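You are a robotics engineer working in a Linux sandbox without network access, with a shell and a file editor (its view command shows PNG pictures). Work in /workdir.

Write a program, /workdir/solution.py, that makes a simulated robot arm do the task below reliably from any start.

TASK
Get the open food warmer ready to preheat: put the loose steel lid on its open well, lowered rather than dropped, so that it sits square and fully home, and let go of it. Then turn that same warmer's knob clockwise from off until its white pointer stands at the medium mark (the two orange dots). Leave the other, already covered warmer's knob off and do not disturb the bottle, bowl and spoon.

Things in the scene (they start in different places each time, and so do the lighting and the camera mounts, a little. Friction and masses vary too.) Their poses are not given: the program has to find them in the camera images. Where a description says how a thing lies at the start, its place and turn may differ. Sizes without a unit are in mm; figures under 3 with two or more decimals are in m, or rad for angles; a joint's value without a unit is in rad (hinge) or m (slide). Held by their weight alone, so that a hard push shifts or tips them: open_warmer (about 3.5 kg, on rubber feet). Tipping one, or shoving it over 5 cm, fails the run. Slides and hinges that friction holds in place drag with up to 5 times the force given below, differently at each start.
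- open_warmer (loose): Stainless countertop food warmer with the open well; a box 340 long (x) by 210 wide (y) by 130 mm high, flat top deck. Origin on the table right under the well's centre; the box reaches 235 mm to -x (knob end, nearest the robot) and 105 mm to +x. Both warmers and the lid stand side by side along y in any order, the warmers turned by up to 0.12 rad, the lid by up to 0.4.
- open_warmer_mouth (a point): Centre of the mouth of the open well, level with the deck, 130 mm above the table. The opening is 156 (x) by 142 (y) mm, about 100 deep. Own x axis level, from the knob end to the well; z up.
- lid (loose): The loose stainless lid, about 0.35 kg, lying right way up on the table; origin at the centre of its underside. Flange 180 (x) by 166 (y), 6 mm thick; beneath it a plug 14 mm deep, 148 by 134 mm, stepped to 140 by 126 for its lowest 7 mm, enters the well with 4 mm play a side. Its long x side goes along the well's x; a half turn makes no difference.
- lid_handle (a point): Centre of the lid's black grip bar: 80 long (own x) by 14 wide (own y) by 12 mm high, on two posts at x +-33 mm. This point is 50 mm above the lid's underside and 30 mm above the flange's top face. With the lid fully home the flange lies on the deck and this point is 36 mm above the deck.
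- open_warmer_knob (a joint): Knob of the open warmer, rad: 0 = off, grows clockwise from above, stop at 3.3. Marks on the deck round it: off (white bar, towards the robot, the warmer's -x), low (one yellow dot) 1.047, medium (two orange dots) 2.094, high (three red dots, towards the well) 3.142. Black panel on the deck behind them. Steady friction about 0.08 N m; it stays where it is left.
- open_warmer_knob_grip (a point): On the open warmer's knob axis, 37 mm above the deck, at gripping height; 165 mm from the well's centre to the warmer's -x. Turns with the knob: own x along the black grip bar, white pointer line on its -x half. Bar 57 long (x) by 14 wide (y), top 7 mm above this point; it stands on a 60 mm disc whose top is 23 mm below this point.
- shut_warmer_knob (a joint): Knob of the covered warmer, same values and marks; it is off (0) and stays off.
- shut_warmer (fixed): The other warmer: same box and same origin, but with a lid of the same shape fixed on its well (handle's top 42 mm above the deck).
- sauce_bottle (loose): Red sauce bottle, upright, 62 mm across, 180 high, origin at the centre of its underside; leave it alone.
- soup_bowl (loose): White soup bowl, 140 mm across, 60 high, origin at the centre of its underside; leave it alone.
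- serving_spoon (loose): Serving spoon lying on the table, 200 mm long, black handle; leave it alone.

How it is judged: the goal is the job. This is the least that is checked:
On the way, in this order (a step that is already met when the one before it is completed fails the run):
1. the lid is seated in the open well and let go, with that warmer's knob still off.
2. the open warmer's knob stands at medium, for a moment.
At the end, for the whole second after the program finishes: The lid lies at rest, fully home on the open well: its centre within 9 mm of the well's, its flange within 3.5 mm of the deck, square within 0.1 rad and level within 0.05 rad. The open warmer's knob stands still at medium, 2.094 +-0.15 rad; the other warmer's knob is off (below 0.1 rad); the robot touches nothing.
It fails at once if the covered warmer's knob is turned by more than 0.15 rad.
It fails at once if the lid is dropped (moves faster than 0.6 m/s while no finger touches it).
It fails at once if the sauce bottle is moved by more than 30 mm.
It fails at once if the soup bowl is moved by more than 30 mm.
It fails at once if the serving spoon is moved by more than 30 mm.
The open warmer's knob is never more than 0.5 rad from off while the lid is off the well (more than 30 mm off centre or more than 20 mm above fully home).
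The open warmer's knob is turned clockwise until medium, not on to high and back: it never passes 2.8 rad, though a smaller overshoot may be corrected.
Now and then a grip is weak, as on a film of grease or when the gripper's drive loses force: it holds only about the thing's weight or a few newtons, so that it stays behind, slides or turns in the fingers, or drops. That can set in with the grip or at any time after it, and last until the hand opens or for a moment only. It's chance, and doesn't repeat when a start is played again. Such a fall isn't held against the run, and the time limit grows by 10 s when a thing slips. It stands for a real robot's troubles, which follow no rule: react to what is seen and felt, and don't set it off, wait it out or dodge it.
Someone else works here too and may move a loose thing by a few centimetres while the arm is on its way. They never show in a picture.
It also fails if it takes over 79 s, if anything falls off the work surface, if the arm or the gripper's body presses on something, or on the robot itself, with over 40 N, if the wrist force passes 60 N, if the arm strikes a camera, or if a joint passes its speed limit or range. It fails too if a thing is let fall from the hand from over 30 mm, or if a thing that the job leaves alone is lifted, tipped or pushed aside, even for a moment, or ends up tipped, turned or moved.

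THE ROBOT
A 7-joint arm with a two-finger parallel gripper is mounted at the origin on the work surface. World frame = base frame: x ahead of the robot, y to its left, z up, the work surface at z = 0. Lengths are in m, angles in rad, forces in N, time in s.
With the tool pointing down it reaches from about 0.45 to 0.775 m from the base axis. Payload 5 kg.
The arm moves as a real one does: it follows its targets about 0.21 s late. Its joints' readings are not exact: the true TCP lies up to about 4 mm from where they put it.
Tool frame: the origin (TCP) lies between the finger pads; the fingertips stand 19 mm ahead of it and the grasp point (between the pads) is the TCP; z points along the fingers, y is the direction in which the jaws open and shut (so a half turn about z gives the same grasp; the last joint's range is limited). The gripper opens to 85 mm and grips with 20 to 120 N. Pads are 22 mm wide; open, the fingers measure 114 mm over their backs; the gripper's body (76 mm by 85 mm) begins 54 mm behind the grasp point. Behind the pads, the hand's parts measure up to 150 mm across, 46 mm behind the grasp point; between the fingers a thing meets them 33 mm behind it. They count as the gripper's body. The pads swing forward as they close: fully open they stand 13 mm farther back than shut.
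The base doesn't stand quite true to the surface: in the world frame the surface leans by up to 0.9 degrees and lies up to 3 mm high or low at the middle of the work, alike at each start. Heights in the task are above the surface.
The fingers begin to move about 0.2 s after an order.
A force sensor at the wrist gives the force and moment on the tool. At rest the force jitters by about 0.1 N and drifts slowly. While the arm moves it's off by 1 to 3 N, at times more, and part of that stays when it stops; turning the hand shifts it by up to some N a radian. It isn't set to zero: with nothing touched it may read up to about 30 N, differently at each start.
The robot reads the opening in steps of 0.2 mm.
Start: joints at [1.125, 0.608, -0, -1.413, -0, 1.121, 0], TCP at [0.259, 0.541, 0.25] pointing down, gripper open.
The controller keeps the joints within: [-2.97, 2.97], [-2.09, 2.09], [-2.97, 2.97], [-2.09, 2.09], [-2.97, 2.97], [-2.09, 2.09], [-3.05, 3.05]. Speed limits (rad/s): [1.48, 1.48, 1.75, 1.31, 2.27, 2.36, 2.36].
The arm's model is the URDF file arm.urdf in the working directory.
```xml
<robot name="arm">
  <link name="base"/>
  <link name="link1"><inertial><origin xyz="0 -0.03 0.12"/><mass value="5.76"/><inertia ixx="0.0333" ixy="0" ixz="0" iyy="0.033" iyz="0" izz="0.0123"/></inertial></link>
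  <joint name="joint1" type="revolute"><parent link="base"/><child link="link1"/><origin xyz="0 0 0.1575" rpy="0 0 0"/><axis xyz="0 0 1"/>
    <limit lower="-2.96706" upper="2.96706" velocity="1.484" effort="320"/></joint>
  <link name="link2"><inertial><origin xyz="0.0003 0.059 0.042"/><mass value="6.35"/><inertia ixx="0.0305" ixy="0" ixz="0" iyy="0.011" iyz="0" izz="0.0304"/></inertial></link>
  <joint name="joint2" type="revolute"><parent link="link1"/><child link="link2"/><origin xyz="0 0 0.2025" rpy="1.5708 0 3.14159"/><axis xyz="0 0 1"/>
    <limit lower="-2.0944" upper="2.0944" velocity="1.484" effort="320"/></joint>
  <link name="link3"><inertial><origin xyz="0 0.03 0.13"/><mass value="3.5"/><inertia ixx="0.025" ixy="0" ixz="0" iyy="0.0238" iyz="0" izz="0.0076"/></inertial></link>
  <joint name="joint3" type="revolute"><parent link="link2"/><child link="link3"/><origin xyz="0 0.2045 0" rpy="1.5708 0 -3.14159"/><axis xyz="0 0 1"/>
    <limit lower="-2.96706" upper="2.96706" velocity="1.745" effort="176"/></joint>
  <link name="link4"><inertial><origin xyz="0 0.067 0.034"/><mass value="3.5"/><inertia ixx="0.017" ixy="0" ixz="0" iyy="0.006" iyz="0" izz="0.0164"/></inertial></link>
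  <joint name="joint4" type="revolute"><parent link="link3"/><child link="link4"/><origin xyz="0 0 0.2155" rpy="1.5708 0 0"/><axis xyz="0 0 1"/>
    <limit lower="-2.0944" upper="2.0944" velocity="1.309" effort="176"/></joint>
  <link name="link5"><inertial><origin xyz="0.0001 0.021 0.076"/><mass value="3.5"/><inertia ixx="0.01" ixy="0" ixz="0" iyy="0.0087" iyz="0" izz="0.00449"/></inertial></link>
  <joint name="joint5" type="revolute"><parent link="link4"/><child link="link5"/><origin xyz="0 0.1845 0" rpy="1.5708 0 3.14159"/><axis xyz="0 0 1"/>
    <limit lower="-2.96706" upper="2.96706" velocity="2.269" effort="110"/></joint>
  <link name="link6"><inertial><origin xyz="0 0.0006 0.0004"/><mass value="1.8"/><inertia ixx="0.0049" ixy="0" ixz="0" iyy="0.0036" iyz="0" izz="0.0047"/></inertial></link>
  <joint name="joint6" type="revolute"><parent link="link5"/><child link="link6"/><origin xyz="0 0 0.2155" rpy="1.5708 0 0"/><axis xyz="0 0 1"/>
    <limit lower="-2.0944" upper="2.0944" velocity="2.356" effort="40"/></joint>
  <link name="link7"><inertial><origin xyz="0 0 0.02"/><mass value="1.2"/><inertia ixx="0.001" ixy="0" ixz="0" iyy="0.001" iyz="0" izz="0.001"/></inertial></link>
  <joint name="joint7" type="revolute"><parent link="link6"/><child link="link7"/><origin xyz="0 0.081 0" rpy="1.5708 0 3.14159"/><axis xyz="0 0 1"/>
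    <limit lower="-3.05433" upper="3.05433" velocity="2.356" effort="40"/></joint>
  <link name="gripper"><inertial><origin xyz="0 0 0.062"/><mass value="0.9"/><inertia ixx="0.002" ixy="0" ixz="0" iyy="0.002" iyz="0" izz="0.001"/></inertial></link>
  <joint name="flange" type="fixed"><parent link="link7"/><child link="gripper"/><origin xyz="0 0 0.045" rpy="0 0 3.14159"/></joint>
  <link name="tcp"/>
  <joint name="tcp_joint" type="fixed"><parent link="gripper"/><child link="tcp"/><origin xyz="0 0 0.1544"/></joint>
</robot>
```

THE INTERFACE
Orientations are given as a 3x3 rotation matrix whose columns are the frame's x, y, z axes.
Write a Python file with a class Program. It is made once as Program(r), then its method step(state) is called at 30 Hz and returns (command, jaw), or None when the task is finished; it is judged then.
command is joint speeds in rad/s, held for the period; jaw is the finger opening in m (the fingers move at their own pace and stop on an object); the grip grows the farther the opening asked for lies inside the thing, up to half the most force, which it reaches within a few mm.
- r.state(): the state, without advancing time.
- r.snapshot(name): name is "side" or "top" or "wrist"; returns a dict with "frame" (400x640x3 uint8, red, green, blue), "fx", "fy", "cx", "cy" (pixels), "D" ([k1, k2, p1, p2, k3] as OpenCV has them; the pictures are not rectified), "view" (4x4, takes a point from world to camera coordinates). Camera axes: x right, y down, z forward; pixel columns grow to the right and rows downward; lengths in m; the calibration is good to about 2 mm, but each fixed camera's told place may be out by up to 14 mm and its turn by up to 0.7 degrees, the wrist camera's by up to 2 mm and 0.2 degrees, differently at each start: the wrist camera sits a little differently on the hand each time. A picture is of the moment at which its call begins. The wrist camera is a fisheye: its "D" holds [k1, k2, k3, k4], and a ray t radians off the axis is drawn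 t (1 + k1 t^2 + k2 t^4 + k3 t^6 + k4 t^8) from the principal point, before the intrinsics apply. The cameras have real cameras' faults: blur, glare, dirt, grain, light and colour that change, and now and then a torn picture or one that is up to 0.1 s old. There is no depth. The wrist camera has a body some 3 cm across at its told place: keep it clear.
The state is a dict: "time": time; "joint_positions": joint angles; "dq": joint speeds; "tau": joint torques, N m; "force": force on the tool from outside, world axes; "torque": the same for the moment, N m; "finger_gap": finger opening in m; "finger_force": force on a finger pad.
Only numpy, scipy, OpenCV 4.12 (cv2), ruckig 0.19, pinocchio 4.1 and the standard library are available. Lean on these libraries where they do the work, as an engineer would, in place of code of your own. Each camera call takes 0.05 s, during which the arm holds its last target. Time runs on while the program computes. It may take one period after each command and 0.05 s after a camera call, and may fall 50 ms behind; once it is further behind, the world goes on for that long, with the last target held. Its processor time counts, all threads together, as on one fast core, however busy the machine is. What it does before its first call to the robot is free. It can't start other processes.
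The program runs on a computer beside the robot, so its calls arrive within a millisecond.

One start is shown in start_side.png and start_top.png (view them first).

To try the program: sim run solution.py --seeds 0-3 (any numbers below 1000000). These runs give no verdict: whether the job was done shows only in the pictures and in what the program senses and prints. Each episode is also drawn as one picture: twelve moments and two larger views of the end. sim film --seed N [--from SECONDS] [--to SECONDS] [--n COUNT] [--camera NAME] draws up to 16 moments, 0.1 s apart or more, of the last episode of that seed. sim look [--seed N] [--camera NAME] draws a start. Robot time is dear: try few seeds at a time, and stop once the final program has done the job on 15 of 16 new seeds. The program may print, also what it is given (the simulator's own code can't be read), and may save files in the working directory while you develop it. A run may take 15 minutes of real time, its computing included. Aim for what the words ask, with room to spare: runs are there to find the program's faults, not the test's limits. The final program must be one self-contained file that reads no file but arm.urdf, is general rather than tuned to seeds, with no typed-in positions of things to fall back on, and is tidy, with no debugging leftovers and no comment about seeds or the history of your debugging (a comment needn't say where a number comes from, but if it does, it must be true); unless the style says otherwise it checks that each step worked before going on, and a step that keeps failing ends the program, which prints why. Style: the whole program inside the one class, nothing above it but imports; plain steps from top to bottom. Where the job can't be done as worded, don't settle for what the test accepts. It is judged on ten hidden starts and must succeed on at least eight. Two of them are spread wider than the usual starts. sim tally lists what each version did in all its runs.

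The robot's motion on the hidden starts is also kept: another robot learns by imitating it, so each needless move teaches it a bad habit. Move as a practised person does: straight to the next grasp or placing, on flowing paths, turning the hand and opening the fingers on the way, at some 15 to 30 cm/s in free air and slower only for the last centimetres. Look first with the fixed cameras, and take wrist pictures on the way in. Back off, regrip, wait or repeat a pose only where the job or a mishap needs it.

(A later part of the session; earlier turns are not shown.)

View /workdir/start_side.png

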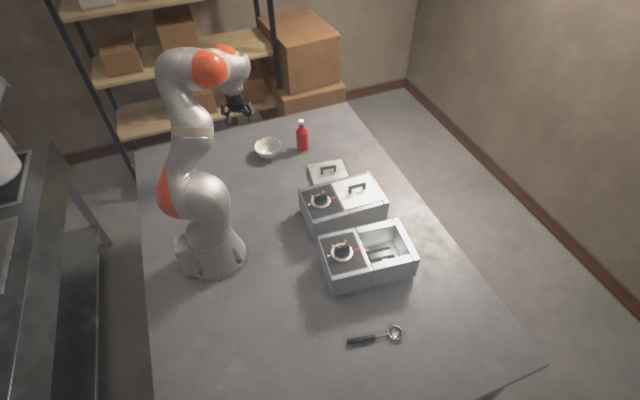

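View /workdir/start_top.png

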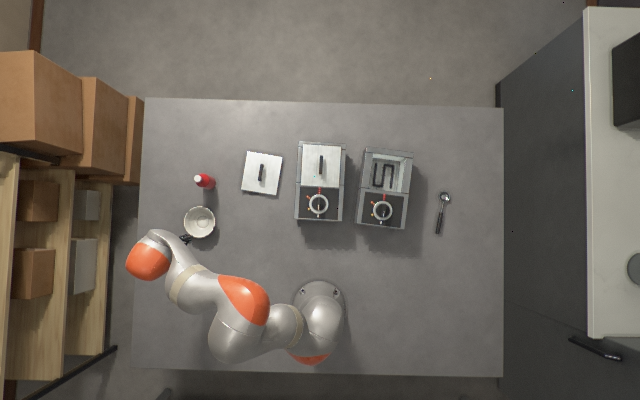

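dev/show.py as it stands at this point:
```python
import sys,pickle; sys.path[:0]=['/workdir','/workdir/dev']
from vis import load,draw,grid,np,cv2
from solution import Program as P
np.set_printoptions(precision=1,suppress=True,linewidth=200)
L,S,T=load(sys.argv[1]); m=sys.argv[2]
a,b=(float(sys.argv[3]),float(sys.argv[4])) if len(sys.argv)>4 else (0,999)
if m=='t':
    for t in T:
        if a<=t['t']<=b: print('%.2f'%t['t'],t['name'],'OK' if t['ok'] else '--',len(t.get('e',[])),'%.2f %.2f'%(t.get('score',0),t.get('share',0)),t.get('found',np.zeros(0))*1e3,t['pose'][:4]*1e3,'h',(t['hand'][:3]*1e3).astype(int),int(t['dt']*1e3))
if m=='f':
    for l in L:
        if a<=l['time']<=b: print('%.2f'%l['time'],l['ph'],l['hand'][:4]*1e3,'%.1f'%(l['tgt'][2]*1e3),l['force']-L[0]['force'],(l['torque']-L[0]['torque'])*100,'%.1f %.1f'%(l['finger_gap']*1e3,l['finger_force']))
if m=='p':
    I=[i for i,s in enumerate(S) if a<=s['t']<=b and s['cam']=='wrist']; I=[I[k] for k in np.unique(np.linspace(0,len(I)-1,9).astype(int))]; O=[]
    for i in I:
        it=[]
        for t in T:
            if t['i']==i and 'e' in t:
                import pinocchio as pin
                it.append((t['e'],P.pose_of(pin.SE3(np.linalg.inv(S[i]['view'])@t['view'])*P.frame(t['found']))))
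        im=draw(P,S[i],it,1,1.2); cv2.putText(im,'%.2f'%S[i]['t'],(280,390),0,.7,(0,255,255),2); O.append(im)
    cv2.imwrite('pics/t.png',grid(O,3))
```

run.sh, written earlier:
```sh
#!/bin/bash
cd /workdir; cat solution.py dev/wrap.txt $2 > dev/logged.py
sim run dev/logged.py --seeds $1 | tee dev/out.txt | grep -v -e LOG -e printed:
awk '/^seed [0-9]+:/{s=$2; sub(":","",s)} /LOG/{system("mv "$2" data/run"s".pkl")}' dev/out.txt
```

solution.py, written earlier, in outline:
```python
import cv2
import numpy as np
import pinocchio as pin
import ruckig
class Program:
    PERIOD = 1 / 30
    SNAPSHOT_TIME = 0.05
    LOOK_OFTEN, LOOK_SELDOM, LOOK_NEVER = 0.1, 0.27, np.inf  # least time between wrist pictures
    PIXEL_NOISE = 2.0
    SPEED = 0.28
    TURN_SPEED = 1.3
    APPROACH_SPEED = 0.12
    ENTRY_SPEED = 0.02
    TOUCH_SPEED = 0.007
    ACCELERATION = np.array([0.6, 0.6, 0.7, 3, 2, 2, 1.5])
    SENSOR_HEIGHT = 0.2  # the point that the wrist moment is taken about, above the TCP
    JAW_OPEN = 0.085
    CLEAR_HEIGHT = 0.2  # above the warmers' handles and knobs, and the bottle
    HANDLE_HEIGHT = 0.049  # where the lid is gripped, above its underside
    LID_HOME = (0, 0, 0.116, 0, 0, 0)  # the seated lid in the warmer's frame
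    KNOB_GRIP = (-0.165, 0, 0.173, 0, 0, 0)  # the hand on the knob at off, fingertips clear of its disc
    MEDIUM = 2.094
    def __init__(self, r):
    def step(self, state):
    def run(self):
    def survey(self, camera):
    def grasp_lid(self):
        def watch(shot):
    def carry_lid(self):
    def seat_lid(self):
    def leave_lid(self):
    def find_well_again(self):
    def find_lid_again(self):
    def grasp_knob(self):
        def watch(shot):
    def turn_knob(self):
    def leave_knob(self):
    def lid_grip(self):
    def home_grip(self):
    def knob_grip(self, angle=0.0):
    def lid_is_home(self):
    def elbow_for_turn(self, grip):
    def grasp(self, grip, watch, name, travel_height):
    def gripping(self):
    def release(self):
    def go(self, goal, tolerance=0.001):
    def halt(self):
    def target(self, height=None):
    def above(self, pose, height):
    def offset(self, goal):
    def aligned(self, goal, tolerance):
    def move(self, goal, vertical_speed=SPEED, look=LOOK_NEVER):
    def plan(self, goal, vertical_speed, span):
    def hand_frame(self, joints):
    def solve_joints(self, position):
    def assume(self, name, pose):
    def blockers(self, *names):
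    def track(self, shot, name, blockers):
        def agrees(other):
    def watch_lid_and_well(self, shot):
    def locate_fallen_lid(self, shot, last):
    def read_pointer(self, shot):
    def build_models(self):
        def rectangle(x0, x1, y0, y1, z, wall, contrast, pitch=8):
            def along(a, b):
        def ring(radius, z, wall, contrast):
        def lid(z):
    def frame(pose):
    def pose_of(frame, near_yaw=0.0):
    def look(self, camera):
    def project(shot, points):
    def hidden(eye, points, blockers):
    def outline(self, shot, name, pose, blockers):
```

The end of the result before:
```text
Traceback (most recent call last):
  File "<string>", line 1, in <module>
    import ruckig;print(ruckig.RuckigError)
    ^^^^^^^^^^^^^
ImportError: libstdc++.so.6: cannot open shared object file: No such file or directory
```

```bash
cd /workdir; python3 -c "import solution;print(solution.ruckig.RuckigError)" && time dev/run.sh 2,3,0,11
```

```text
<class 'ruckig.RuckigError'>
seed 2: ran (21.32 s, 0.08 s of it while the program computed)
  peaks (forces smoothed over 0.04 s; joint_speed as a share of its limit): {'wrist_N': 8.65, 'joint_speed': 0.55}; upsets: ['lid was moved 19 mm at 3.6 s']
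    0.0 grasp_lid; 5.1 carry_lid; Lid: it slipped from the fingers.
    5.7 find_lid_again; 6.0 grasp_lid; 8.0 carry_lid; 11.9 seat_lid; halt h=0.9 held [ -0.6   0.5 -49.8   4.7  -0.   -4.2]; 13.5 leave_lid; home err [ 0.7 -0.8  0.8  2.7 -0.3 -0.3]; 15.0 grasp_knob; 16.6 turn_knob; 18.9 leave_knob; Done: the lid is home and the knob stands at 2.09 rad.
    20.0 ; 
seed 3: ran (15.96 s, 0.09 s of it while the program computed)
  peaks (forces smoothed over 0.04 s; joint_speed as a share of its limit): {'wrist_N': 19.86, 'joint_speed': 0.55}; upsets: ['lid was moved 25 mm at 1.5 s']
    0.0 grasp_lid; 3.7 carry_lid; 6.6 seat_lid; halt h=1.1 held [  0.    0.4 -48.1  -0.4   0.    1.2]; 8.3 leave_lid; home err [-2.2 -0.1  1.   8.3 -2.   0.2]; 9.7 grasp_knob; 11.2 turn_knob; 13.5 leave_knob; Done: the lid is home and the knob stands at 2.06 rad.
    14.7 ; 
seed 0: ran (16.59 s, 0.07 s of it while the program computed)
  peaks (forces smoothed over 0.04 s; joint_speed as a share of its limit): {'wrist_N': 6.48, 'joint_speed': 0.55}
    0.0 grasp_lid; 4.0 carry_lid; 7.8 seat_lid; halt h=3.5 held [  0.6   1.  -49.2  -1.4   0.   14.7]; 8.9 leave_lid; home err [-4.2  0.2  1.8 -6.6 -4.2  0. ]; 10.3 grasp_knob; 11.8 turn_knob; 14.1 leave_knob; Done: the lid is home and the knob stands at 2.07 rad.
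    15.3 ; 
seed 11: ran (16.91 s, 0.07 s of it while the program computed)
  peaks (forces smoothed over 0.04 s; joint_speed as a share of its limit): {'wrist_N': 6.66, 'joint_speed': 0.55}
    0.0 grasp_lid; 4.7 carry_lid; 7.6 seat_lid; halt h=1.0 held [ -0.    0.6 -49.   -0.7  -0.    5.8]; 9.2 leave_lid; home err [-4.6 -0.8  0.7 -2.7 -6.9 -0.2]; 10.7 grasp_knob; 12.1 turn_knob; 14.4 leave_knob; Done: the lid is home and the knob stands at 2.07 rad.
    15.6 ; 
seed 0 drawn, picture: /workdir/pics/film_22_0.png
seed 2 drawn, picture: /workdir/pics/film_22_2.png
seed 3 drawn, picture: /workdir/pics/film_22_3.png
seed 11 drawn, picture: /workdir/pics/film_22_11.png
4 run

real	1m17.377s
user	0m0.074s
sys	0m0.030s
```

```bash
cd /workdir; python3 dev/show.py 11 t 3.5 11.5; python3 dev/show.py 0 t 3.2 11;python3 dev/show.py 0 f 8.6 9.3; python3 dev/show.py 2 f 5 6.1;  python3 dev/show.py 11 p 7.3 10.8
```

View /workdir/pics/t.png

View /workdir/pics/film_22_2.png

```text
3.59 lid OK 116 0.82 0.78 [590.8 -48.2  -0.6 428.5  -8.7   3.9] [590.8 -48.2  -0.7 428.3] h [590 -47 111] 21
3.74 lid OK 93 0.78 0.80 [591.2 -47.8  -2.7 431.   -4.8   3.7] [591.  -47.9  -1.5 429.6] h [590 -48  87] 15
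3.89 lid OK 88 0.79 0.74 [591.2 -47.8  -2.2 432.   -5.    4.4] [591.1 -47.8  -1.8 430.7] h [591 -47  69] 17
5.66 open OK 299 0.64 0.58 [ 565.1  266.3    0.3 -140.7   -3.    -4.1] [ 564.2  266.8   -0.8 -143.6] h [592 -47 193] 28
5.97 open OK 320 0.66 0.71 [ 564.3  267.9    0.4 -126.2   -1.7   -0.2] [ 564.3  267.4   -0.4 -135. ] h [587 -27 242] 19
6.29 open OK 232 0.63 0.69 [ 563.2  265.9    0.1 -125.8   -2.5    0.3] [ 563.5  266.4   -0.2 -129.5] h [582  41 249] 27
6.44 open OK 170 0.67 0.74 [ 562.7  265.7    0.1 -124.7   -0.     0.4] [ 563.   266.    -0.1 -127. ] h [580  82 249] 15
6.59 open OK 100 0.66 0.70 [ 562.7  266.     0.2 -119.8   -1.2   -0.6] [ 562.7  266.    -0.  -124.1] h [577 123 249] 14
6.74 open OK 54 0.53 0.61 [ 563.   266.7   -0.1 -115.3   -0.8   -1.1] [ 562.6  266.4    0.  -122. ] h [575 165 249] 12
6.89 open OK 27 0.77 0.89 [ 562.1  270.1    0.9 -129.7   -1.5   -0.8] [ 562.8  269.2    0.3 -122.4] h [572 204 249] 11
7.04 open -- 0 0.00 0.00 [] [ 562.8  269.2    0.3 -122.4] h [569 236 248] 0
7.19 open -- 0 0.00 0.00 [] [ 562.8  269.2    0.3 -122.4] h [566 256 240] 0
7.34 open -- 0 0.00 0.00 [] [ 562.8  269.2    0.3 -122.4] h [564 265 222] 0
7.49 open OK 21 0.44 1.00 [ 562.1  269.3    0.2 -123.7   -1.4   -1. ] [ 562.2  269.3    0.2 -123.5] h [563 267 201] 7
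7.64 open OK 34 0.48 0.91 [ 562.3  269.1    0.2 -124.    -1.4   -0.8] [ 562.2  269.1    0.2 -123.8] h [563 268 190] 7
7.79 open OK 35 0.52 0.89 [ 562.2  268.8    0.1 -124.2   -1.4   -0.4] [ 562.2  268.9    0.2 -123.9] h [562 268 186] 10
7.94 open OK 38 0.54 0.87 [ 562.7  270.1   -2.  -122.8   -1.2    0.4] [ 562.4  269.6   -0.8 -123. ] h [562 268 183] 11
8.09 open OK 47 0.46 0.89 [ 562.4  269.8   -1.4 -122.3   -0.7    1.5] [ 562.5  269.7   -1.1 -122.8] h [562 268 180] 11
8.24 open OK 47 0.59 0.85 [ 562.5  269.7   -1.3 -122.8   -0.7    1.7] [ 562.5  269.7   -1.2 -122.8] h [562 268 177] 7
9.56 lid OK 81 0.55 0.73 [ 562.   269.2  114.6 -122.5   -6.2    2.1] [ 562.   269.3  114.6 -122.8] h [562 269 164] 19
9.56 body OK 45 0.69 0.91 [ 562.6  269.7   -1.5 -123.1   -0.6    2.1] [ 562.7  269.7   -1.5 -123.1] h [562 269 164] 10
9.71 lid OK 81 0.69 0.73 [ 562.   269.2  114.6 -121.8   -7.2    2.4] [ 562.   269.2  114.6 -122.4] h [562 269 165] 15
9.71 body OK 45 0.65 0.89 [ 562.6  269.7   -1.4 -122.9   -0.5    2.6] [ 562.7  269.7   -1.5 -123. ] h [562 269 165] 7
9.86 lid OK 83 0.71 0.72 [ 562.   269.2  114.6 -121.4   -7.5    2.4] [ 562.   269.2  114.6 -122.1] h [562 269 170] 11
9.86 body OK 45 0.71 0.91 [ 562.6  269.7   -1.4 -123.    -0.5    3. ] [ 562.7  269.7   -1.4 -123. ] h [562 269 170] 11
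10.01 lid OK 87 0.75 0.72 [ 561.9  269.   114.6 -120.7   -6.2    1.8] [ 562.   269.1  114.6 -121.5] h [562 269 186] 15
10.01 body OK 46 0.75 0.91 [ 562.5  269.6   -1.4 -123.5   -0.4    3.3] [ 562.6  269.7   -1.4 -123.2] h [562 269 186] 7
10.16 lid OK 93 0.79 0.88 [ 561.6  268.8  114.2 -119.4   -5.7    1.4] [ 561.6  268.9  114.5 -120.6] h [557 271 205] 24
10.16 body OK 47 0.83 0.96 [ 562.1  269.5   -2.1 -124.    -0.4    3.8] [ 562.3  269.6   -1.6 -123.5] h [557 271 205] 11
10.31 lid OK 116 0.77 0.93 [ 560.3  268.7  115.9 -122.    -6.8    7.3] [ 560.6  268.8  115.1 -121.5] h [542 274 217] 15
10.31 body OK 51 0.84 0.98 [ 561.5  269.3   -2.5 -124.8    0.3    4.9] [ 561.8  269.4   -1.9 -123.9] h [542 274 217] 8
10.46 lid OK 119 0.76 0.71 [ 558.7  268.8  114.5 -120.    -6.2    6.1] [ 559.   268.8  114.9 -120.8] h [516 277 220] 15
10.46 body OK 68 0.82 0.81 [ 561.1  269.3   -2.2 -116.9   -0.2    5.6] [ 561.4  269.3   -2.  -120.3] h [516 277 220] 12
10.61 lid OK 128 0.73 0.73 [ 558.3  268.6  114.  -121.9   -7.9    6.8] [ 558.4  268.7  114.5 -121.4] h [483 280 221] 15
10.61 body OK 88 0.83 0.75 [ 562.6  268.9   -2.6 -118.4    0.5    7.4] [ 562.5  269.    -2.3 -118.7] h [483 280 221] 21
10.76 body OK 102 0.84 0.76 [ 563.3  268.6   -2.4 -119.    -0.4   10.2] [ 563.4  268.7   -2.3 -118.6] h [448 282 221] 15
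10.91 body OK 142 0.73 0.71 [ 566.1  268.1   -2.5 -117.5   -2.     5.8] [ 565.4  268.4   -2.5 -118. ] h [421 284 221] 15
11.06 body OK 142 0.78 0.74 [ 565.1  268.4   -2.1 -115.7   -2.9    5.7] [ 565.1  268.4   -2.3 -117.3] h [405 286 215] 18
11.21 body OK 139 0.77 0.74 [ 565.2  267.1   -1.1 -124.9   -2.1    2.3] [ 564.9  268.    -2.1 -119.5] h [402 287 202] 15
11.36 body OK 128 0.67 0.71 [ 565.1  267.    -0.6 -125.1   -3.7    2.2] [ 564.8  267.7   -1.7 -121.4] h [402 287 186] 19
3.26 lid OK 87 0.82 0.79 [599.6 152.    0.7 965.1   2.4   5. ] [599.6 151.9   1.  966.2] h [599 151  69] 20
5.03 open -- 0 0.00 0.00 [] [ 514.5 -380.5    0.  -100. ] h [600 151 195] 3
5.34 open -- 0 0.00 0.00 [] [ 514.5 -380.5    0.  -100. ] h [592 132 243] 0
5.66 open -- 0 0.00 0.00 [] [ 514.5 -380.5    0.  -100. ] h [581  62 249] 0
5.97 open -- 0 0.00 0.00 [] [ 514.5 -380.5    0.  -100. ] h [570 -23 249] 3
6.29 open -- 0 0.11 0.00 [] [ 514.5 -380.5    0.  -100. ] h [ 558 -110  249] 0
6.47 open -- 49 0.53 0.86 [ 500.6 -391.4   -0.3 -114.9    0.5    1.4] [ 514.5 -380.5    0.  -100. ] h [ 552 -161  249] 11
6.62 open OK 47 0.44 0.96 [ 501.7 -383.4   -0.5 -143.    -0.6   -1.2] [ 501.7 -383.4   -0.5 -143. ] h [ 546 -202  249] 7
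6.78 open OK 34 0.64 0.91 [ 502.  -383.8   -0.6 -135.7   -0.9   -1.1] [ 502.  -383.6   -0.5 -138.2] h [ 541 -244  249] 7
6.92 open -- 0 0.36 0.00 [] [ 502.  -383.6   -0.5 -138.2] h [ 534 -284  249] 3
7.08 open -- 0 0.00 0.00 [] [ 502.  -383.6   -0.5 -138.2] h [ 526 -323  249] 0
7.22 open -- 0 0.00 0.00 [] [ 502.  -383.6   -0.5 -138.2] h [ 517 -354  248] 0
7.38 open -- 0 0.00 0.00 [] [ 502.  -383.6   -0.5 -138.2] h [ 509 -374  240] 0
7.53 open -- 0 0.00 0.00 [] [ 502.  -383.6   -0.5 -138.2] h [ 503 -381  221] 0
7.67 open OK 21 0.68 1.00 [ 503.  -383.7   -0.4 -131.7   -0.7   -0.8] [ 503.  -383.8   -0.4 -132.3] h [ 501 -383  201] 7
7.83 open OK 35 0.67 0.94 [ 502.9 -386.2   -1.3 -133.3   -0.6    0.9] [ 502.9 -386.2   -1.1 -132.9] h [ 500 -384  189] 11
7.97 open OK 35 0.70 1.00 [ 503.  -386.3   -1.3 -132.3   -0.7    1.4] [ 503.  -386.3   -1.2 -132.7] h [ 501 -384  185] 15
8.12 open OK 47 0.57 0.85 [ 503.3 -385.6   -2.3 -132.3   -0.8    2.5] [ 503.2 -385.9   -1.8 -132.5] h [ 501 -385  182] 11
8.28 open OK 47 0.64 0.91 [ 502.6 -387.     0.2 -131.2   -0.8    2.4] [ 503.  -386.5   -0.9 -131.9] h [ 501 -386  179] 9
8.43 open OK 45 0.75 0.93 [ 502.7 -386.8   -0.1 -130.8   -0.6    3. ] [ 503.  -386.6   -0.7 -131.6] h [ 501 -386  176] 11
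9.28 lid OK 82 0.72 0.73 [ 502.4 -386.9  117.4 -131.6   -2.5    3.8] [ 502.4 -386.9  117.5 -131.8] h [ 501 -387  168] 15
9.28 body OK 45 0.88 0.93 [ 502.5 -387.     0.5 -130.4   -0.6    3.1] [ 502.7 -387.     0.3 -130.4] h [ 501 -387  168] 11
9.43 lid OK 83 0.71 0.73 [ 502.4 -387.   117.4 -131.4   -3.     4.5] [ 502.4 -386.9  117.4 -131.6] h [ 501 -387  168] 15
9.43 body OK 45 0.87 0.93 [ 502.5 -387.     0.3 -130.4   -0.6    4.1] [ 502.6 -387.     0.3 -130.4] h [ 501 -387  168] 11
9.57 lid OK 85 0.73 0.74 [ 502.4 -386.8  117.5 -132.2   -3.4    4.8] [ 502.4 -386.9  117.5 -131.9] h [ 501 -387  173] 15
9.57 body OK 45 0.89 0.96 [ 502.5 -386.9    0.2 -130.5   -0.6    4.6] [ 502.6 -386.9    0.3 -130.4] h [ 501 -387  173] 7
9.72 lid OK 88 0.79 0.73 [ 502.3 -386.7  117.8 -131.9   -2.9    4.4] [ 502.4 -386.7  117.6 -131.9] h [ 501 -386  189] 15
9.72 body OK 46 0.92 0.98 [ 502.4 -386.8    0.6 -131.2   -0.6    5. ] [ 502.6 -386.8    0.4 -130.7] h [ 501 -386  189] 7
9.88 lid OK 96 0.75 0.73 [ 501.9 -386.6  117.6 -131.2   -2.6    5.1] [ 502.  -386.6  117.6 -131.5] h [ 494 -384  208] 16
9.88 body OK 48 0.90 0.94 [ 501.9 -386.7    0.3 -131.6   -0.6    5.4] [ 502.2 -386.8    0.3 -131.1] h [ 494 -384  208] 7
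10.03 lid OK 116 0.78 0.78 [ 501.1 -386.6  118.1 -132.9   -2.8    8.4] [ 501.2 -386.6  117.9 -132.3] h [ 477 -382  219] 15
10.03 body OK 53 0.88 0.85 [ 501.8 -386.7    0.1 -136.8    0.     4.7] [ 501.9 -386.9    0.2 -133.2] h [ 477 -382  219] 11
10.18 lid OK 122 0.77 0.76 [ 500.5 -386.7  117.8 -131.8   -3.2    9.9] [ 500.6 -386.6  117.8 -132. ] h [ 448 -379  223] 19
10.18 body OK 75 0.89 0.79 [ 502.2 -387.    -0.3 -124.8    2.1    8.4] [ 502.3 -387.1   -0.  -128.5] h [ 448 -379  223] 14
10.32 lid OK 134 0.72 0.69 [ 499.7 -386.7  117.2 -127.9   -2.5    8.4] [ 499.9 -386.7  117.5 -129.5] h [ 413 -376  223] 18
10.32 body OK 100 0.83 0.79 [ 503.3 -387.1   -0.5 -121.2    2.9   10.7] [ 503.3 -387.3   -0.3 -122.9] h [ 413 -376  223] 14
10.47 body OK 104 0.91 0.83 [ 503.5 -387.2   -0.1 -118.6    2.1   13.7] [ 503.7 -387.3   -0.1 -119.8] h [ 379 -373  223] 9
10.62 body OK 143 0.78 0.73 [ 505.8 -387.3   -0.2 -116.     0.3    9.5] [ 505.2 -387.3   -0.2 -117.8] h [ 355 -371  223] 23
10.78 body OK 140 0.91 0.75 [ 504.9 -387.2    0.  -115.9    0.2    9.9] [ 505.  -387.2   -0.1 -117.2] h [ 344 -369  215] 20
10.93 body OK 136 0.87 0.71 [ 504.7 -387.1    0.  -115.3   -0.1    8.9] [ 504.8 -387.2   -0.  -116.7] h [ 342 -368  201] 19
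8.61 seat_lid [ 501.9 -387.1  173.3 -130.8] 168.7 [ 0.2 -0.8 -3.6] [-3.2 19.1  7.9] 13.0 58.4
8.64 seat_lid [ 501.9 -387.1  172.6 -130.7] 168.0 [ 0.1 -0.8 -3.3] [-4.  20.1  8.3] 13.0 58.4
8.68 seat_lid [ 501.9 -387.2  171.9 -130.6] 167.4 [ 0.3 -0.6 -3.5] [-2.9 20.   9.1] 13.0 58.4
8.71 seat_lid [ 501.8 -387.2  171.3 -130.5] 167.0 [ 0.3 -0.7 -3. ] [-3.5 20.3  7.9] 13.0 58.4
8.74 seat_lid [ 501.8 -387.2  170.6 -130.4] 167.0 [ 0.5 -0.4 -3.1] [-3.7 20.1  9. ] 13.0 58.4
8.78 seat_lid [ 501.8 -387.2  169.9 -130.4] 167.2 [ 1.3 -0.1 -3. ] [ 0.9 13.1  7.9] 13.0 58.5
8.81 seat_lid [ 501.8 -387.2  169.3 -130.3] 167.3 [ 0.6 -0.1 -2.4] [-7.5 25.7  8.5] 13.0 58.6
8.84 seat_lid [ 501.9 -387.3  168.8 -130.3] 167.2 [ 0.6  0.  -1.5] [-10.1  30.2   9. ] 13.0 58.7
8.88 seat_lid [ 501.9 -387.3  168.4 -130.2] 166.9 [ 0.8 -0.1 -0.8] [-12.9  33.1  10.2] 13.0 58.9
8.91 seat_lid [ 501.9 -387.3  168.1 -130.2] 168.1 [ 1.1 -0.3  0.5] [-13.7  34.5   9.2] 13.0 59.0
8.94 leave_lid [ 501.9 -387.3  167.9 -130.2] 168.1 [ 1.1 -0.3  1.1] [-12.4  37.3   8.9] 13.0 59.1
8.97 leave_lid [ 501.9 -387.3  167.7 -130.2] 168.1 [ 1.4 -0.6  1.6] [-13.6  37.8   8.2] 13.0 59.1
9.01 leave_lid [ 501.9 -387.3  167.7 -130.2] 168.1 [ 1.3 -0.3  1.8] [-14.1  40.3   9.5] 13.0 59.1
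9.04 leave_lid [ 501.9 -387.3  167.7 -130.2] 168.1 [ 0.8 -0.3  1.7] [-13.7  47.6   7.8] 13.0 59.1
9.07 leave_lid [ 501.9 -387.3  167.8 -130.2] 168.1 [ 0.4 -0.3  1.4] [-10.6  53.4   8.7] 13.0 59.1
9.11 leave_lid [ 501.9 -387.3  167.8 -130.2] 168.1 [ 0.1 -0.3  1. ] [-9.1 56.9  8.9] 13.0 59.1
9.14 leave_lid [ 501.9 -387.3  167.9 -130.2] 168.1 [ 0.2 -0.1  1. ] [-9.9 57.1  9. ] 13.0 59.1
9.18 leave_lid [ 501.9 -387.3  167.9 -130.2] 168.1 [ 0.  -0.4  0.2] [-2.2 18.9  9.4] 16.4 0.0
9.21 leave_lid [ 501.9 -387.3  168.  -130.2] 168.1 [ 0.1 -0.7  0.1] [-4. 17. 10.] 21.3 0.0
9.24 leave_lid [ 501.9 -387.3  168.  -130.2] 168.3 [ 0.2 -0.5  0.2] [-3.9 17.6  9.4] 26.2 0.0
9.28 leave_lid [ 501.9 -387.3  168.  -130.2] 170.0 [ 0.2 -0.4  0.4] [-2.9 17.2  9.1] 31.2 0.0
5.02 grasp_lid [ 531.7 -195.3   49.1  931.4] 49.0 [ 0.2  0.  -0.1] [ 4.3 -3.4  0.4] 27.7 0.0
5.05 grasp_lid [ 531.7 -195.3   49.1  931.3] 49.0 [ 0.1 -0.1  0.2] [ 3.4 -4.5  1.7] 22.3 0.0
5.08 grasp_lid [ 531.7 -195.3   49.1  931.4] 49.0 [ 0.3 -0.2 -0.1] [ 4.3 -3.2  0.6] 17.1 0.0
5.12 carry_lid [ 531.7 -195.3   49.1  931.4] 49.3 [-6.   1.5 12.3] [ 41.4 109.5   3.9] 13.0 58.3
5.15 carry_lid [ 531.8 -195.3   49.2  931.4] 50.9 [-0.7  0.   5.7] [12.4 16.2  2.5] 13.0 58.6
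5.23 carry_lid [ 531.8 -195.3   49.2  931.4] 52.8 [ 0.2 -0.2  3.8] [8.2 2.  3.8] 13.0 58.5
5.27 carry_lid [ 531.8 -195.3   49.3  931.4] 55.5 [ 0.9 -0.5  1. ] [  3.5 -10.6   3.1] 13.0 58.3
5.30 carry_lid [ 531.7 -195.3   49.3  931.4] 59.0 [-0.  -0.  -5.1] [ 6.5 -0.7 -1.1] 13.0 58.4
5.33 carry_lid [ 531.6 -195.2   49.7  931.4] 63.3 [-0.2 -0.1 -5.4] [ 7.6  0.4 -1.3] 13.0 58.1
5.37 carry_lid [ 531.5 -195.2   50.5  931.4] 68.4 [-0.3  0.2 -5.2] [ 4.2 -3.2 -0.1] 13.0 57.0
5.40 carry_lid [ 531.5 -195.2   51.7  931.4] 74.2 [-0.4  0.5 -2.5] [10.2  4.1 -0. ] 13.6 19.1
5.43 carry_lid [ 531.5 -195.2   53.5  931.4] 86.3 [-0.4  0.4 -2. ] [ 9.6  4.3 -0.1] 13.8 11.2
5.47 carry_lid [ 531.5 -195.2   56.   931.3] 100.7 [-0.4 -0.2 -2.4] [10.9  6.1  1. ] 13.8 10.3
5.55 carry_lid [ 531.6 -195.2   65.4  931.3] 109.7 [-1.3  0.5 -0.6] [16.  13.4  0.4] 13.8 7.7
5.58 carry_lid [ 531.7 -195.3   69.9  931.3] 119.0 [-1.5  1.1 -1.2] [13.8  8.8  0.1] 13.8 6.1
5.62 carry_lid [ 531.7 -195.3   75.   931.3] 128.4 [-0.2 -0.1 -1.9] [ 5.4 -2.  -0.1] 13.8 3.7
5.65 carry_lid [ 531.8 -195.3   81.1  931.3] 137.7 [-0.2  0.2 -2.2] [ 4.9 -3.  -0.1] 10.0 0.0
5.68 find_lid_again [ 531.8 -195.3   87.9  931.3] 147.0 [ 0.7 -0.4 -1.8] [ 3.  -3.6  0.5] 4.8 0.0
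5.72 find_lid_again [ 532.  -195.4   95.3  931.3] 156.0 [ 0.8 -0.6 -0.6] [ 4.2 -2.5  0.2] 0.7 0.0
5.75 find_lid_again [ 532.1 -195.4  103.3  931.3] 164.5 [ 0.5 -0.5 -0.9] [ 4.6 -3.2  0.2] 0.0 0.0
5.78 find_lid_again [ 532.2 -195.5  111.6  931.3] 172.3 [ 0.  -0.  -0.1] [ 3.5 -3.4  1. ] 0.0 0.0
5.82 find_lid_again [ 532.2 -195.5  120.1  931.3] 179.3 [ 0.4 -0.2 -1.1] [ 4.1 -4.5  0.1] 0.0 0.0
5.85 find_lid_again [ 532.3 -195.5  128.7  931.3] 185.5 [-0.2 -0.8  0.1] [ 4.4 -4.3  0.2] 0.0 0.0
5.88 find_lid_again [ 532.2 -195.5  137.3  931.2] 191.0 [ 0.9 -1.6  0.3] [ 4.  -3.2  1.1] 0.0 0.0
5.92 find_lid_again [ 532.2 -195.5  145.7  931.1] 195.6 [-0.2 -1.4  0.7] [ 3.7 -3.9  0.6] 3.6 0.0
5.95 grasp_lid [ 532.  -195.4  153.8  931. ] 201.9 [-0.3 -0.3  0. ] [ 5.1 -3.   0.6] 8.4 0.0
6.03 grasp_lid [ 531.6 -195.3  171.8  930.6] 205.8 [-0.9  0.4  2.9] [ 3.7 -2.1 -0.6] 20.8 0.0
```

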